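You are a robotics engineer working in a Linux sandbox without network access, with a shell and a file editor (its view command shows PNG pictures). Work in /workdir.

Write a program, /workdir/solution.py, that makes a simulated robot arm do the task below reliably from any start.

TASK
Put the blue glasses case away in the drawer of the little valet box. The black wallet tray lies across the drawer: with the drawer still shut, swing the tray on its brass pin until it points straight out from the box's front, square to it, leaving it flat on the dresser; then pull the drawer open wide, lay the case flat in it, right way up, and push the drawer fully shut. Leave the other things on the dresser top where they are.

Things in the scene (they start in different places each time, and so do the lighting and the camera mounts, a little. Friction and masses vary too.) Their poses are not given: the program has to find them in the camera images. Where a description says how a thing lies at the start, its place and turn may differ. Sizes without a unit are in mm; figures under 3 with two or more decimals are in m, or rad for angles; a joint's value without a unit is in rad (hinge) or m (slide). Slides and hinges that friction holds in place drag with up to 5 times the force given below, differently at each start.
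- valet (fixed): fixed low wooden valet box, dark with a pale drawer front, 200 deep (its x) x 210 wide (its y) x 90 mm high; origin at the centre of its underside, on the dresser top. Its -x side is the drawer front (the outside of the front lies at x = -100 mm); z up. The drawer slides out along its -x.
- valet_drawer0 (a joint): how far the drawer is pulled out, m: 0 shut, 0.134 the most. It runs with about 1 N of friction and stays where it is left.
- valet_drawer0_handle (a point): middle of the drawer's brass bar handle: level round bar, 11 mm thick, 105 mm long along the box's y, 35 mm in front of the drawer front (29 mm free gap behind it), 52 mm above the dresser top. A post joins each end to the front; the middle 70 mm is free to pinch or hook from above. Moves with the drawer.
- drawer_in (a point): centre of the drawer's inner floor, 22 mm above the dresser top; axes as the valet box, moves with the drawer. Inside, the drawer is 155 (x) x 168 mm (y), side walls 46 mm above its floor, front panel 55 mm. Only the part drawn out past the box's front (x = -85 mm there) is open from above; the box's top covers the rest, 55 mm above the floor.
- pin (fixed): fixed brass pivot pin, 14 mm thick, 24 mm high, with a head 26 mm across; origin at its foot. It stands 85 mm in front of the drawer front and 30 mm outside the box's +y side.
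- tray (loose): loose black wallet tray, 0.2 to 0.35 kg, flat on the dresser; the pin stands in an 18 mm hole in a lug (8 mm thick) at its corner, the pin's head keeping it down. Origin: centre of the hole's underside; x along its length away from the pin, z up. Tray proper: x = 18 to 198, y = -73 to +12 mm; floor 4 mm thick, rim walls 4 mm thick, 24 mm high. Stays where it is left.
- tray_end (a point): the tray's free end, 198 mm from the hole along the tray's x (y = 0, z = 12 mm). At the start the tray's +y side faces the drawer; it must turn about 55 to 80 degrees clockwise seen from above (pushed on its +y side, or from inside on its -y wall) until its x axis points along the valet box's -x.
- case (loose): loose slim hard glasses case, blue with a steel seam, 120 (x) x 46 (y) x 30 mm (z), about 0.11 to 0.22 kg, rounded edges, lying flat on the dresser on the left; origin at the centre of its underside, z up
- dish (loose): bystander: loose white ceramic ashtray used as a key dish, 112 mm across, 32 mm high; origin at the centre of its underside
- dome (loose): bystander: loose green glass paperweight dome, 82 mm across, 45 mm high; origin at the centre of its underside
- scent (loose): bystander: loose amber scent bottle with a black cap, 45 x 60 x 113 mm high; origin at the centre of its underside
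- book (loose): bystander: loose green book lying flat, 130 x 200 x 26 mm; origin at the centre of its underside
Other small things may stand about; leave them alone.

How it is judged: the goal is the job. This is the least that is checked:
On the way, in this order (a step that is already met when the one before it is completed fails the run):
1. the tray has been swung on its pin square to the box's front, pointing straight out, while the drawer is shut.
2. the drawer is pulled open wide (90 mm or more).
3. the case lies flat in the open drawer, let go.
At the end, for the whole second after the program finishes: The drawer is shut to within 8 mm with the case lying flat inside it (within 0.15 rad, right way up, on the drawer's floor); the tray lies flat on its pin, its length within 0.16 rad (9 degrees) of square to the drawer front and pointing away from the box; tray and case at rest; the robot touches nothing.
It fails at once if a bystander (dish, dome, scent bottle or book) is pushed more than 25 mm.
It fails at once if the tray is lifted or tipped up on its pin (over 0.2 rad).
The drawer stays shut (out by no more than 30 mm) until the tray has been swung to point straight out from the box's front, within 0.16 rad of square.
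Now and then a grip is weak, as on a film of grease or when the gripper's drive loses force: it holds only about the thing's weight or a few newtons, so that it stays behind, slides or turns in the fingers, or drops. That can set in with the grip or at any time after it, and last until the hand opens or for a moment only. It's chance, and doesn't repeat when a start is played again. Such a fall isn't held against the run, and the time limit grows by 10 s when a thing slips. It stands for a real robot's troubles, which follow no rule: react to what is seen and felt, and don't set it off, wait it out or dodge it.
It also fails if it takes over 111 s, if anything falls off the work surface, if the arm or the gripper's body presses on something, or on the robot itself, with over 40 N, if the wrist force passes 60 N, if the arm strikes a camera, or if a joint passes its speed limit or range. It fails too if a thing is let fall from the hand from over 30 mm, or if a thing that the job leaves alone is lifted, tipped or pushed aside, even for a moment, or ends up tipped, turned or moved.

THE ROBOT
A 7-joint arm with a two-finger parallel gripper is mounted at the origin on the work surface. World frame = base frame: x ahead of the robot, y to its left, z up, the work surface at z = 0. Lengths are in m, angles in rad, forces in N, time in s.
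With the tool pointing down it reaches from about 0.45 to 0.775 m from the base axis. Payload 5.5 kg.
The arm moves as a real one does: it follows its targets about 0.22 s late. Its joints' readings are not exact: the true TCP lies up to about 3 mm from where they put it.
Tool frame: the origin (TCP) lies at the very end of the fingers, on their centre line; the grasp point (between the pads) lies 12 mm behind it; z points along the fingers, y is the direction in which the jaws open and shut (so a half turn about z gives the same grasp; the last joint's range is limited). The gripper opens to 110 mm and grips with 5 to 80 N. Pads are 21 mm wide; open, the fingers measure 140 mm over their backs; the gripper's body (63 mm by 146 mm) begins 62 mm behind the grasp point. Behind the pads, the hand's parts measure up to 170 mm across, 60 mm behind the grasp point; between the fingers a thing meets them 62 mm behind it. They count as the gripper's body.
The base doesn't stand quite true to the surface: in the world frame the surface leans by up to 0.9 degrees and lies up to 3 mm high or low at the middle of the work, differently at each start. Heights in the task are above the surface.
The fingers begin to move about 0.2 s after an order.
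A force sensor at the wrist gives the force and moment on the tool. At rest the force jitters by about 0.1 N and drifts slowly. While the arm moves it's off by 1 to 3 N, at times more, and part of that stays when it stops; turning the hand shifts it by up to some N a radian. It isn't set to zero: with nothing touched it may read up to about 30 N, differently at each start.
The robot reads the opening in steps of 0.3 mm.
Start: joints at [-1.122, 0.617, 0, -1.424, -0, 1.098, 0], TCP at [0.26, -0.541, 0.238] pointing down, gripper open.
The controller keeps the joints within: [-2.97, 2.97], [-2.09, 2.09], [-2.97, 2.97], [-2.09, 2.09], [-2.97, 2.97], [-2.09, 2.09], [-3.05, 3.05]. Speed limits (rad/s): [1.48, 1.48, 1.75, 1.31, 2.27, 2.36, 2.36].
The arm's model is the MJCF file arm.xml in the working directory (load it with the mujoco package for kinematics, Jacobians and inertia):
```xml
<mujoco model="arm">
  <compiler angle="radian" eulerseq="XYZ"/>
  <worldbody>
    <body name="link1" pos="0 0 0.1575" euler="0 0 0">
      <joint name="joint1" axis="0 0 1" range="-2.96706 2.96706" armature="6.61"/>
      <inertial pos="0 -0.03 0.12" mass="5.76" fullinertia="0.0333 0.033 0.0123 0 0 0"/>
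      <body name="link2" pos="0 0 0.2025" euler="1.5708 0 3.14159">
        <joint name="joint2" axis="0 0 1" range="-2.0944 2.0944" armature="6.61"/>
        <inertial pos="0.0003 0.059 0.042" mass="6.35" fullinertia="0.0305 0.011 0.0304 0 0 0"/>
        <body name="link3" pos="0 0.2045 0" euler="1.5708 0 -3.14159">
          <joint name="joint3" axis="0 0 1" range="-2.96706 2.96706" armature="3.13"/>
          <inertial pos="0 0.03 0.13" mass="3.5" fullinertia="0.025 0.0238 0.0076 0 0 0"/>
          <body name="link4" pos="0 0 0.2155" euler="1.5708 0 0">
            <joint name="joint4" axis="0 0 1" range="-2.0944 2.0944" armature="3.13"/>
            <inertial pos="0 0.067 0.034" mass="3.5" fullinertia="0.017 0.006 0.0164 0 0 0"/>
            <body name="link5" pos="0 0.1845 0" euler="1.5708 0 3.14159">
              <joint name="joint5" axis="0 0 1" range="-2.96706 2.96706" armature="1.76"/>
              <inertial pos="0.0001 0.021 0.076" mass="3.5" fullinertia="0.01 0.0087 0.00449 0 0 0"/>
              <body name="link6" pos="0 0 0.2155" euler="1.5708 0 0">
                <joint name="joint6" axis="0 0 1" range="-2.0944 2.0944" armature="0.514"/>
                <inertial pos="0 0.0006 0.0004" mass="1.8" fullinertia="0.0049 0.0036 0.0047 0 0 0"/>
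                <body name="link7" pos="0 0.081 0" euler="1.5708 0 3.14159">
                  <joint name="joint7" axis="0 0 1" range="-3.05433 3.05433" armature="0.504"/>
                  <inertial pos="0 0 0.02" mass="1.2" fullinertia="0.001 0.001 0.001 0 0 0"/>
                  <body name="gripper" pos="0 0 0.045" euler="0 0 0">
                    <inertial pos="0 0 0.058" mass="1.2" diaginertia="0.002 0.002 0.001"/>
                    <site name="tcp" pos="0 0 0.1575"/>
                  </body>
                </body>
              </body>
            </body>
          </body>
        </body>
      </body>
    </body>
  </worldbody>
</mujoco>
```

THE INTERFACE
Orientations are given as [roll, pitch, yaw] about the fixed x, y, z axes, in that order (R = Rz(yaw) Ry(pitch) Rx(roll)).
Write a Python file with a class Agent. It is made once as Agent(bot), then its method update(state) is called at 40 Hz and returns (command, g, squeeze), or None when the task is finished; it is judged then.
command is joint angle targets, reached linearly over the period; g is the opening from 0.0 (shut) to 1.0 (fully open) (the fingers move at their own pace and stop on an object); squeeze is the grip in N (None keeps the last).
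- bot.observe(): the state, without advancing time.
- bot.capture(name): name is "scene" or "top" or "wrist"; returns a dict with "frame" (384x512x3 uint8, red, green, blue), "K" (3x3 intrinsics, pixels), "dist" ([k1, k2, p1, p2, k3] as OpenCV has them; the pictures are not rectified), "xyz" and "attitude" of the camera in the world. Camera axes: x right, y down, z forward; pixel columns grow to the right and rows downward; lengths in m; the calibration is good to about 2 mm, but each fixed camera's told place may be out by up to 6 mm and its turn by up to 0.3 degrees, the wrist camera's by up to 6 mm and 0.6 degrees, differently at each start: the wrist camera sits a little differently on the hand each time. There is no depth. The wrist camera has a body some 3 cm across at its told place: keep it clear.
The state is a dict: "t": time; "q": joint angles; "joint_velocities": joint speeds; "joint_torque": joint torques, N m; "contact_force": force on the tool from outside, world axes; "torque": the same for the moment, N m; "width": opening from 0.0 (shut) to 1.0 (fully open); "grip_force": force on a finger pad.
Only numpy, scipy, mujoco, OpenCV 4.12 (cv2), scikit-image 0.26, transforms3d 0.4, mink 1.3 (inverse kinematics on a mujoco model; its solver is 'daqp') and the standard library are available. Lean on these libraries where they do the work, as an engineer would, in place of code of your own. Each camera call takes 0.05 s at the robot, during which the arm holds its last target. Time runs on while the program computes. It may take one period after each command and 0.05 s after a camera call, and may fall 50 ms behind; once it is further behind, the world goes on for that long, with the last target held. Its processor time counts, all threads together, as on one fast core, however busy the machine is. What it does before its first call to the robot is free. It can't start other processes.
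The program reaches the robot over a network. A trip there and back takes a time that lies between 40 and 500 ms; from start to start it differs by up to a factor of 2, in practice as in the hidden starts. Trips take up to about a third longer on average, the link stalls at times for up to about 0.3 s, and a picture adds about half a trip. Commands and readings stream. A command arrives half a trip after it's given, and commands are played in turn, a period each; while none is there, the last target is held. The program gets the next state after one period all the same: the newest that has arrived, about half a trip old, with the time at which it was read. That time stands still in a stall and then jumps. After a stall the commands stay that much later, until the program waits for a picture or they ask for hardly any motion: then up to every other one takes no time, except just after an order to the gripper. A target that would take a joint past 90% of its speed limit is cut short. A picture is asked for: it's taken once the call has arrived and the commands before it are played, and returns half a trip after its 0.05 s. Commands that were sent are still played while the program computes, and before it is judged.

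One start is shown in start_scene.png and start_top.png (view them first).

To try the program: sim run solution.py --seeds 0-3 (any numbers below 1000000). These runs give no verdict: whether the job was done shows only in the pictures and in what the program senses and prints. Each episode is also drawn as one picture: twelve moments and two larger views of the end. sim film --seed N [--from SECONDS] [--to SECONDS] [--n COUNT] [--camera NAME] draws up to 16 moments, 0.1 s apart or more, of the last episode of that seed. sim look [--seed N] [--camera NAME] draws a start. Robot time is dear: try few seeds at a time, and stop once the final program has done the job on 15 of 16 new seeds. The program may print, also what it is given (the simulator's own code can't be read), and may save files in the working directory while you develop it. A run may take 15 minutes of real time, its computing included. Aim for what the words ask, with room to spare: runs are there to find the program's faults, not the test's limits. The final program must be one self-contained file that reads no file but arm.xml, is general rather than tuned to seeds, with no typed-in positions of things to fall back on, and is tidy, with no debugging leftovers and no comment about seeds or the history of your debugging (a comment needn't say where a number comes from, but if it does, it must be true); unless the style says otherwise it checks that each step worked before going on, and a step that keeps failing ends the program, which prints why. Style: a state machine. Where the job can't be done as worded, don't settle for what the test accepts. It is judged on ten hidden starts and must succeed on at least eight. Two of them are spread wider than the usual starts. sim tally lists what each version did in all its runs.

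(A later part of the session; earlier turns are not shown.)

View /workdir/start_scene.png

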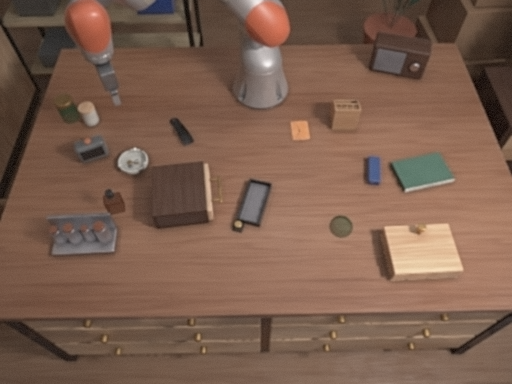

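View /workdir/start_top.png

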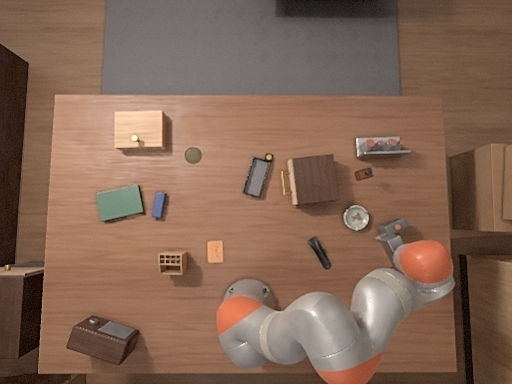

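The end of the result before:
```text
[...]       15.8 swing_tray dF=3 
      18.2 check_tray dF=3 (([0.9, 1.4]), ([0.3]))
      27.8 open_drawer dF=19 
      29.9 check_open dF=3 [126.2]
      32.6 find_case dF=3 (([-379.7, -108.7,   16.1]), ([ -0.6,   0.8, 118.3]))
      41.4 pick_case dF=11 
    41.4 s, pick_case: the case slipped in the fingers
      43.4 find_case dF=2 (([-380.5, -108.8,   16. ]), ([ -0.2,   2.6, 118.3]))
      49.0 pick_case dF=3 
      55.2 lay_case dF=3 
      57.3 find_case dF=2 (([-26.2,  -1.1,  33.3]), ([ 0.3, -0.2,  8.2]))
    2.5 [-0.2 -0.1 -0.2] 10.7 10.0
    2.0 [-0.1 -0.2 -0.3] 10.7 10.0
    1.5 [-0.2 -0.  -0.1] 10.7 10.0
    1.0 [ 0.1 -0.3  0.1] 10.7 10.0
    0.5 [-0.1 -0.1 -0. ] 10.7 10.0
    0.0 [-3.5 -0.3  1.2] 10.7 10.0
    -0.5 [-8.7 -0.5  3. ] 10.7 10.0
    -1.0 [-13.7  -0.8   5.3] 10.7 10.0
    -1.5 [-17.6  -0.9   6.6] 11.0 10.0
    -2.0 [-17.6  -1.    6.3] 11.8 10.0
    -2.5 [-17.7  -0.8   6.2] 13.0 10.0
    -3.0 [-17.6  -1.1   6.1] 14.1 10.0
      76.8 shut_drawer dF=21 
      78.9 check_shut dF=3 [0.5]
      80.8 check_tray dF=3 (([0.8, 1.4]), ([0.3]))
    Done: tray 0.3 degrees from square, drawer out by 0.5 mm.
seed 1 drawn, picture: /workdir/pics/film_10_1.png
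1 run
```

View /workdir/pics/film_10_1.png

```bash
cd /workdir; cat > dev/pics.py <<'E'
import pickle,glob,cv2,numpy as np,sys
d=glob.glob('data/r_'+sys.argv[1]+'*')[0];I=[]
for f in sorted(glob.glob(d+'/pic_*'))[4:]:
    i=pickle.load(open(f,'rb'))[0]['frame'][:,:,::-1].copy();cv2.putText(i,f.split('/')[-1],(5,15),0,.5,(255,255,255));I.append(i)
while len(I)%4:I.append(I[0]*0)
cv2.imwrite('a.png',np.vstack([np.hstack(I[k:k+4]) for k in range(0,len(I),4)]))
E
cat > dev/log.py <<'E'
import pickle,glob,numpy as np,sys,mujoco
np.set_printoptions(precision=1,suppress=True,linewidth=200)
m=mujoco.MjModel.from_xml_path('arm.xml');D=mujoco.MjData(m)
d=glob.glob('data/r_'+sys.argv[1]+'*')[0]
L=sum([pickle.load(open(f,'rb')) for f in sorted(glob.glob(d+'/log_*'))],[])
L=[l for l in L if float(sys.argv[2])<=l[1]['t']<=float(sys.argv[3])];f0=L[0][1]['contact_force']
for n,s,r in L[::int(sys.argv[4])]:
    D.qpos[:]=s['q'];mujoco.mj_kinematics(m,D);print(n,'%.2f'%s['t'],D.site_xpos[0]*1e3,s['contact_force']-f0,'w %.1f g %.1f'%(s['width']*110,s['grip_force']),r and '%.0f %.0f'%(r[1]*110,r[2]))
E
python dev/pics.py 217943; python dev/log.py 217943 19 41.5 8
```

View /workdir/a.png

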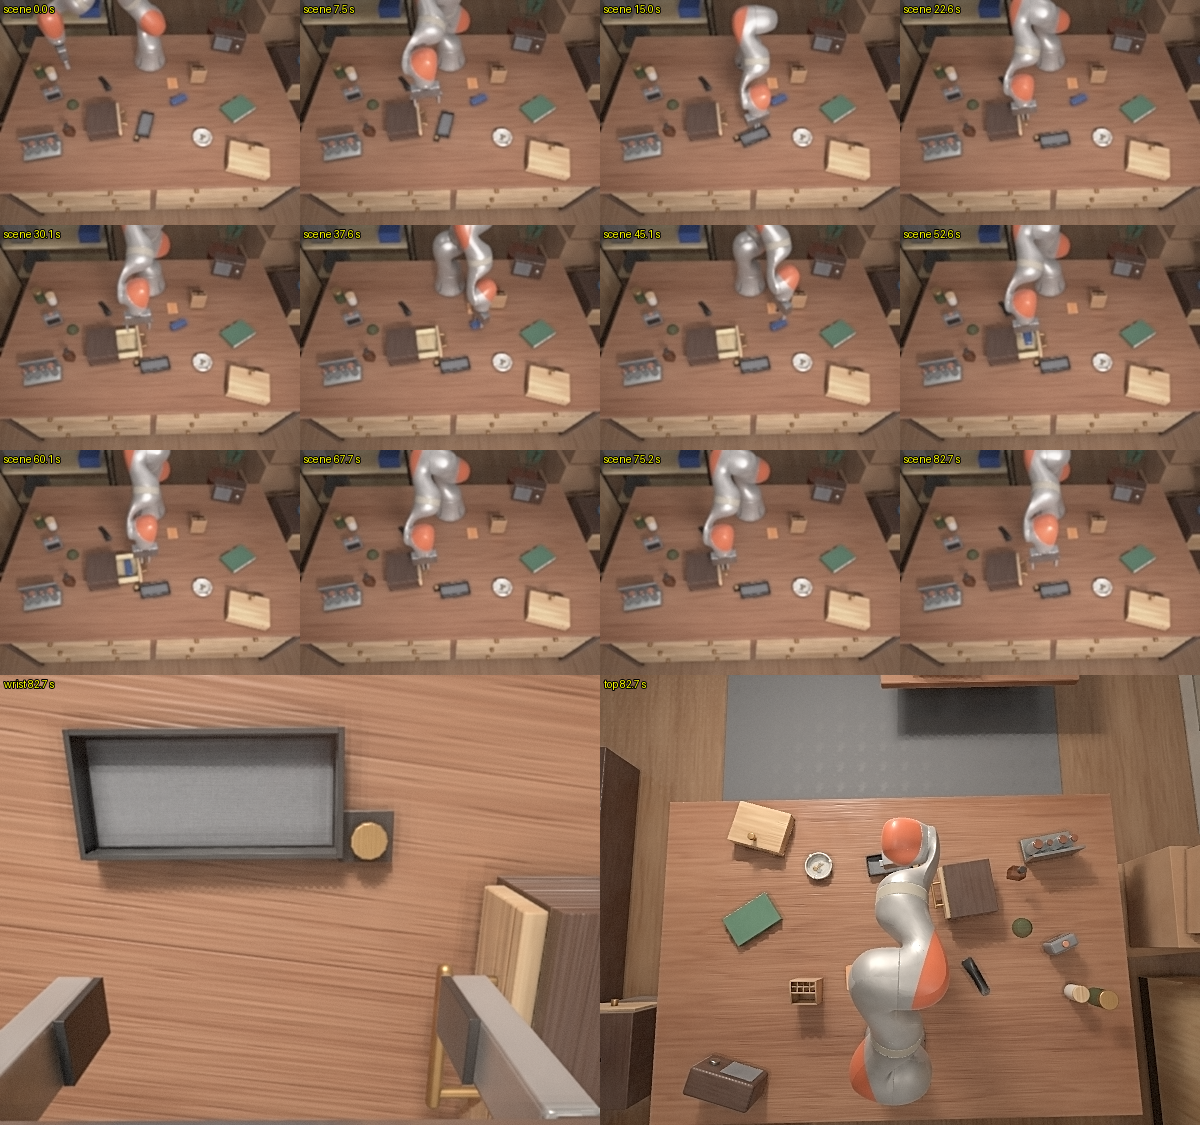

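```text
open_drawer 19.00 [661.3 -46.5 197.1] [0. 0. 0.] w 109.9 g 0.0 27 10
open_drawer 19.19 [659.9 -48.3 195.7] [0.8 1.6 0.9] w 77.8 g 0.0 27 10
open_drawer 19.39 [645.4 -68.  182.4] [2.2 1.1 1.1] w 28.5 g 0.0 27 10
open_drawer 19.60 [ 609.3 -115.3  150.6] [-0.3 -0.5  0.4] w 27.0 g 0.0 27 10
open_drawer 19.80 [ 576.7 -154.   124.2] [-0.6 -2.4 -1.6] w 27.0 g 0.0 27 10
open_drawer 20.00 [ 566.6 -165.   116.4] [-0.3 -0.1 -0.5] w 27.0 g 0.0 27 10
open_drawer 20.20 [ 565.  -166.6  115.2] [-0.2  0.5  0. ] w 27.0 g 0.0 27 10
open_drawer 20.40 [ 564.8 -166.8  115. ] [-0.1  0.3 -0.4] w 27.0 g 0.0 27 10
open_drawer 20.59 [ 564.8 -166.9  115. ] [-0.   0.2 -0.3] w 27.0 g 0.0 27 10
open_drawer 20.80 [ 564.8 -166.9  113.5] [-0.1 -0.1  0.6] w 27.0 g 0.0 27 10
open_drawer 20.98 [ 564.9 -166.9  106.2] [0.3 0.2 0.6] w 27.0 g 0.0 27 10
open_drawer 21.20 [ 564.9 -166.9   87.9] [-0.2  0.8 -0.8] w 27.0 g 0.0 27 10
open_drawer 21.41 [ 564.9 -166.9   67.5] [ 0.2 -0.1  0.1] w 27.0 g 0.0 27 10
open_drawer 21.57 [ 564.8 -166.9   52.3] [-0.4  0.1 -0.5] w 27.0 g 0.0 27 10
open_drawer 21.78 [ 564.7 -166.9   43.1] [ 0.5  0.5 -0.4] w 27.0 g 0.0 27 10
open_drawer 22.00 [ 564.7 -166.9   41.5] [-0.2  0.3 -0.2] w 27.0 g 0.0 0 10
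open_drawer 22.21 [ 564.7 -166.9   41.3] [-0.1  0.3 -0.1] w 27.0 g 0.0 0 10
open_drawer 22.39 [ 564.7 -166.9   41.3] [-0.   0.3 -0.1] w 27.0 g 0.0 0 10
open_drawer 22.60 [ 564.6 -166.2   41.2] [-1.7  8.8  3. ] w 10.7 g 10.0 0 10
open_drawer 22.80 [ 564.7 -166.2   41.2] [-1.7  8.8  3. ] w 10.7 g 10.0 0 10
open_drawer 23.00 [ 564.7 -166.2   41.2] [-1.8  8.8  3. ] w 10.7 g 10.0 0 10
open_drawer 23.18 [ 564.7 -166.1   41.2] [-0.9  5.2  1.8] w 10.7 g 10.0 0 10
open_drawer 23.39 [ 563.9 -161.    41.2] [-0.  -3.2 -1.2] w 10.7 g 10.0 0 10
open_drawer 23.59 [ 562.1 -147.6   41.2] [-0.9 -2.4  1.5] w 10.7 g 10.0 0 10
open_drawer 23.81 [ 560.  -131.9   41.2] [-0.5 -3.5  2.9] w 10.7 g 10.0 0 10
open_drawer 24.00 [ 557.9 -116.9   41.2] [-0.2 -2.   4.7] w 10.7 g 10.0 0 10
open_drawer 24.20 [ 555.8 -101.1   41.2] [-0.3 -2.8  7. ] w 10.7 g 10.0 0 10
open_drawer 24.40 [553.6 -85.3  41.1] [-0.1 -2.7  8.1] w 10.7 g 10.0 0 10
open_drawer 24.60 [551.5 -69.4  41.1] [-0.  -2.7 10.4] w 10.7 g 10.0 0 10
open_drawer 24.81 [549.3 -53.4  41.1] [ 1.  -2.  12.4] w 10.7 g 10.0 0 10
open_drawer 25.00 [548.1 -44.1  41.2] [ 2.5 -1.6 13.1] w 10.7 g 10.0 0 10
open_drawer 25.20 [547.8 -41.7  41.2] [ 2.9 -1.7 13.3] w 10.7 g 10.0 0 10
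open_drawer 25.40 [547.7 -41.4  41.2] [ 2.9 -1.7 13.1] w 10.7 g 10.0 0 10
open_drawer 25.60 [547.7 -41.3  41.2] [ 3.  -1.7 13.1] w 10.7 g 10.0 0 10
open_drawer 25.80 [547.7 -41.3  41.2] [ 3.  -1.7 13.1] w 10.7 g 10.0 0 10
open_drawer 26.00 [547.7 -41.3  41.2] [ 3.  -1.7 13.1] w 10.7 g 10.0 0 10
open_drawer 26.17 [547.7 -41.3  41.2] [ 2.9 -1.7 13.1] w 10.7 g 10.0 0 10
open_drawer 26.40 [547.7 -41.3  41.2] [ 3.  -1.7 13.1] w 10.7 g 10.0 0 10
open_drawer 26.60 [547.7 -41.3  41.2] [ 3.  -1.7 13.1] w 10.7 g 10.0 0 10
open_drawer 26.77 [547.7 -41.3  41.2] [ 2.9 -1.7 13.1] w 10.7 g 10.0 0 10
open_drawer 27.00 [547.7 -41.3  41.2] [ 3.1 -1.8 13.1] w 10.7 g 10.0 0 10
open_drawer 27.19 [547.7 -41.3  41.2] [ 3.  -1.7 13.1] w 10.7 g 10.0 27 10
open_drawer 27.39 [547.7 -41.3  41.2] [ 2.9 -1.7 13. ] w 10.7 g 10.0 27 10
open_drawer 27.59 [547.7 -41.3  41.2] [ 3.  -1.8 13. ] w 10.7 g 10.0 27 10
check_open 27.81 [547.  -41.1  40.7] [0.1 0.5 0.3] w 26.5 g 0.0 27 10
check_open 28.01 [547.  -41.1  40.7] [0.2 0.5 0.3] w 27.0 g 0.0 27 10
check_open 28.20 [547.  -41.1  40.8] [0.2 0.6 0. ] w 27.0 g 0.0 27 10
check_open 28.41 [547.  -41.1  47.8] [-0.3 -0.2 -2.2] w 27.0 g 0.0 27 10
check_open 28.61 [547.5 -41.2  75.4] [ 0.2 -0.1  0.3] w 27.0 g 0.0 110 10
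check_open 28.80 [547.5 -41.2 101.8] [0.3 0.8 1.5] w 27.0 g 0.0 110 10
check_open 29.00 [547.2 -41.2 112.9] [0.4 0.9 0.5] w 27.6 g 0.0 110 10
check_open 29.20 [548.6 -48.2 124. ] [-0.6  1.4 -1.6] w 95.5 g 0.0 110 10
check_open 29.41 [553.3 -70.3 153.3] [ 0.9 -0.   1.4] w 109.9 g 0.0 110 10
check_open 29.60 [554.6 -79.9 166.1] [ 0.5 -0.1  0.5] w 109.9 g 0.0 110 10
check_open 29.81 [554.8 -81.6 168.5] [-0.2  0.1 -0.2] w 109.9 g 0.0 110 10
find_case 30.38 [554.8 -81.8 168.9] [-0.1  0.2 -0.1] w 109.9 g 0.0 110 10
find_case 30.57 [554.8 -81.8 168.9] [-0.1  0.2 -0.2] w 109.9 g 0.0 110 10
find_case 30.77 [553.7 -79.9 168.5] [-0.3 -1.2  0.2] w 109.9 g 0.0 110 10
find_case 30.98 [540.1 -53.9 164.4] [ 1.2 -2.2 -0.3] w 109.9 g 0.0 110 10
find_case 31.18 [516.7 -11.1 157.7] [ 0.2 -0.2  0.5] w 109.9 g 0.0 110 10
find_case 31.38 [488.   40.3 149.6] [-0.9  0.4  1. ] w 109.9 g 0.0 110 10
find_case 31.55 [464.7  81.7 143. ] [-0.2  0.5 -0. ] w 109.9 g 0.0 110 10
find_case 31.79 [431.5 140.3 133.7] [-0.2 -0.3  0.7] w 109.9 g 0.0 110 10
find_case 31.98 [409.5 177.6 127.7] [-1.5  1.8 -0.7] w 109.9 g 0.0 110 10
find_case 32.18 [400.9 191.4 125.4] [-0.6  0.4 -0.1] w 109.9 g 0.0 110 10
find_case 32.38 [399.4 193.6 125.1] [-0.2  0.3  0.1] w 109.9 g 0.0 110 10
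pick_case 32.98 [399.2 194.  125. ] [-0.4 -0.1  0.4] w 109.9 g 0.0 59 10
pick_case 33.15 [399.2 194.  125. ] [-0.4 -0.2  0.3] w 109.9 g 0.0 59 10
pick_case 33.38 [399.2 193.9 125. ] [-0.6 -0.2  0.3] w 109.3 g 0.0 59 10
pick_case 33.57 [400.8 191.6 122.3] [-0.8  0.5  0.2] w 62.8 g 0.0 59 10
pick_case 33.78 [404.1 186.4 116.5] [ 0.2 -0.3 -0.2] w 59.2 g 0.0 59 10
pick_case 33.97 [404.8 185.3 115.3] [-0.1 -0.3 -0.1] w 58.9 g 0.0 59 10
pick_case 34.17 [405.  185.1 115. ] [-0.  -0.2 -0. ] w 58.9 g 0.0 59 10
pick_case 34.38 [405.  185.1 115. ] [-0.1 -0.3  0. ] w 58.9 g 0.0 59 10
pick_case 34.58 [405.1 185.1 113.8] [-0.2 -0.2  1.1] w 58.9 g 0.0 59 10
pick_case 34.77 [405.2 185.1 104.2] [-0.5 -1.   0.5] w 58.9 g 0.0 59 10
pick_case 34.98 [405.2 185.2  85.6] [-0.2 -0.6  0.6] w 58.9 g 0.0 59 10
pick_case 35.18 [405.2 185.2  65. ] [-0.3 -0.7 -0.2] w 58.9 g 0.0 59 10
pick_case 35.37 [405.2 185.2  46.7] [-0.4  0.3 -0.4] w 58.9 g 0.0 59 10
pick_case 35.58 [405.2 185.1  26.5] [-0.3 -0.4 -0.2] w 58.9 g 0.0 59 10
pick_case 35.77 [405.  185.1  13.5] [-0.6  0.1 -0.1] w 58.9 g 0.0 59 10
pick_case 35.94 [405.  185.1   9.4] [-0.2 -0.2  0.4] w 58.9 g 0.0 59 10
pick_case 36.17 [405.  185.1   8.5] [-0.4 -0.2  0.1] w 58.9 g 0.0 0 25
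pick_case 36.36 [405.  185.1   8.4] [-0.4 -0.1  0.2] w 58.9 g 0.0 0 25
pick_case 36.58 [405.  185.1   8.4] [-0.4 -0.2  0.3] w 52.1 g 0.0 0 25
pick_case 36.77 [405.  185.1   8.4] [-0.6 -0.3  3.2] w 45.6 g 25.0 0 25
pick_case 36.98 [405.  185.1   8.4] [-0.6 -0.4  3.3] w 45.6 g 25.0 0 25
pick_case 37.17 [405.  185.1   8.4] [-0.5 -0.3  3.1] w 45.6 g 25.0 0 25
pick_case 37.38 [404.9 185.   10.1] [ 0.   0.5 -2.6] w 45.6 g 25.0 0 25
pick_case 37.58 [405.  185.1  21.1] [ 0.3  0.  -2.2] w 45.6 g 25.0 0 25
pick_case 37.75 [405.1 185.1  36.7] [ 0.2 -0.1 -1.8] w 45.6 g 25.0 0 25
pick_case 37.97 [405.1 185.1  50. ] [-0.1 -0.1 -1.1] w 45.6 g 25.0 0 25
pick_case 38.17 [405.  185.1  52.9] [-0.1 -0.1 -1.4] w 45.6 g 25.0 0 25
pick_case 38.77 [405.  185.   53.3] [ 0.3 -0.2 -1.8] w 45.6 g 25.0 0 8
pick_case 38.93 [405.  185.   53.3] [ 0.3 -0.3 -1.7] w 45.9 g 8.0 0 8
pick_case 39.15 [405.  185.1  53. ] [ 0.1 -0.2 -1.2] w 45.9 g 8.0 0 8
pick_case 39.36 [405.1 185.1  47.2] [-0.4  0.1 -1.2] w 45.9 g 8.0 0 8
pick_case 39.57 [405.  185.1  34.6] [-0.1 -0.  -2.3] w 45.9 g 8.0 0 8
pick_case 39.75 [404.9 185.   29.5] [-0.1  0.  -2. ] w 45.9 g 8.0 0 8
pick_case 39.96 [405.  185.1  27.2] [-0.3 -0.4 -1.5] w 45.9 g 8.0 0 8
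pick_case 40.16 [405.  185.1  22.1] [-0.3  0.2 -1.4] w 45.9 g 8.0 0 8
pick_case 40.33 [405.  185.1  17.2] [-0.2 -0.1 -1.5] w 45.9 g 8.0 0 8
pick_case 40.57 [404.9 185.   10.4] [-0.1 -0.3 -2.1] w 45.9 g 8.0 0 8
pick_case 40.73 [404.9 185.    8.8] [-0.1 -0.2 -1.9] w 45.9 g 8.0 0 8
pick_case 40.95 [405.  185.    8.4] [-0.3 -0.3  1.2] w 45.9 g 8.0 59 8
pick_case 41.16 [405.  185.    8.4] [-0.4 -0.2  2.6] w 45.9 g 8.0 59 8
find_case 41.38 [405.  185.1   8.4] [0.1 0.1 0.2] w 58.3 g 0.0 59 8
```

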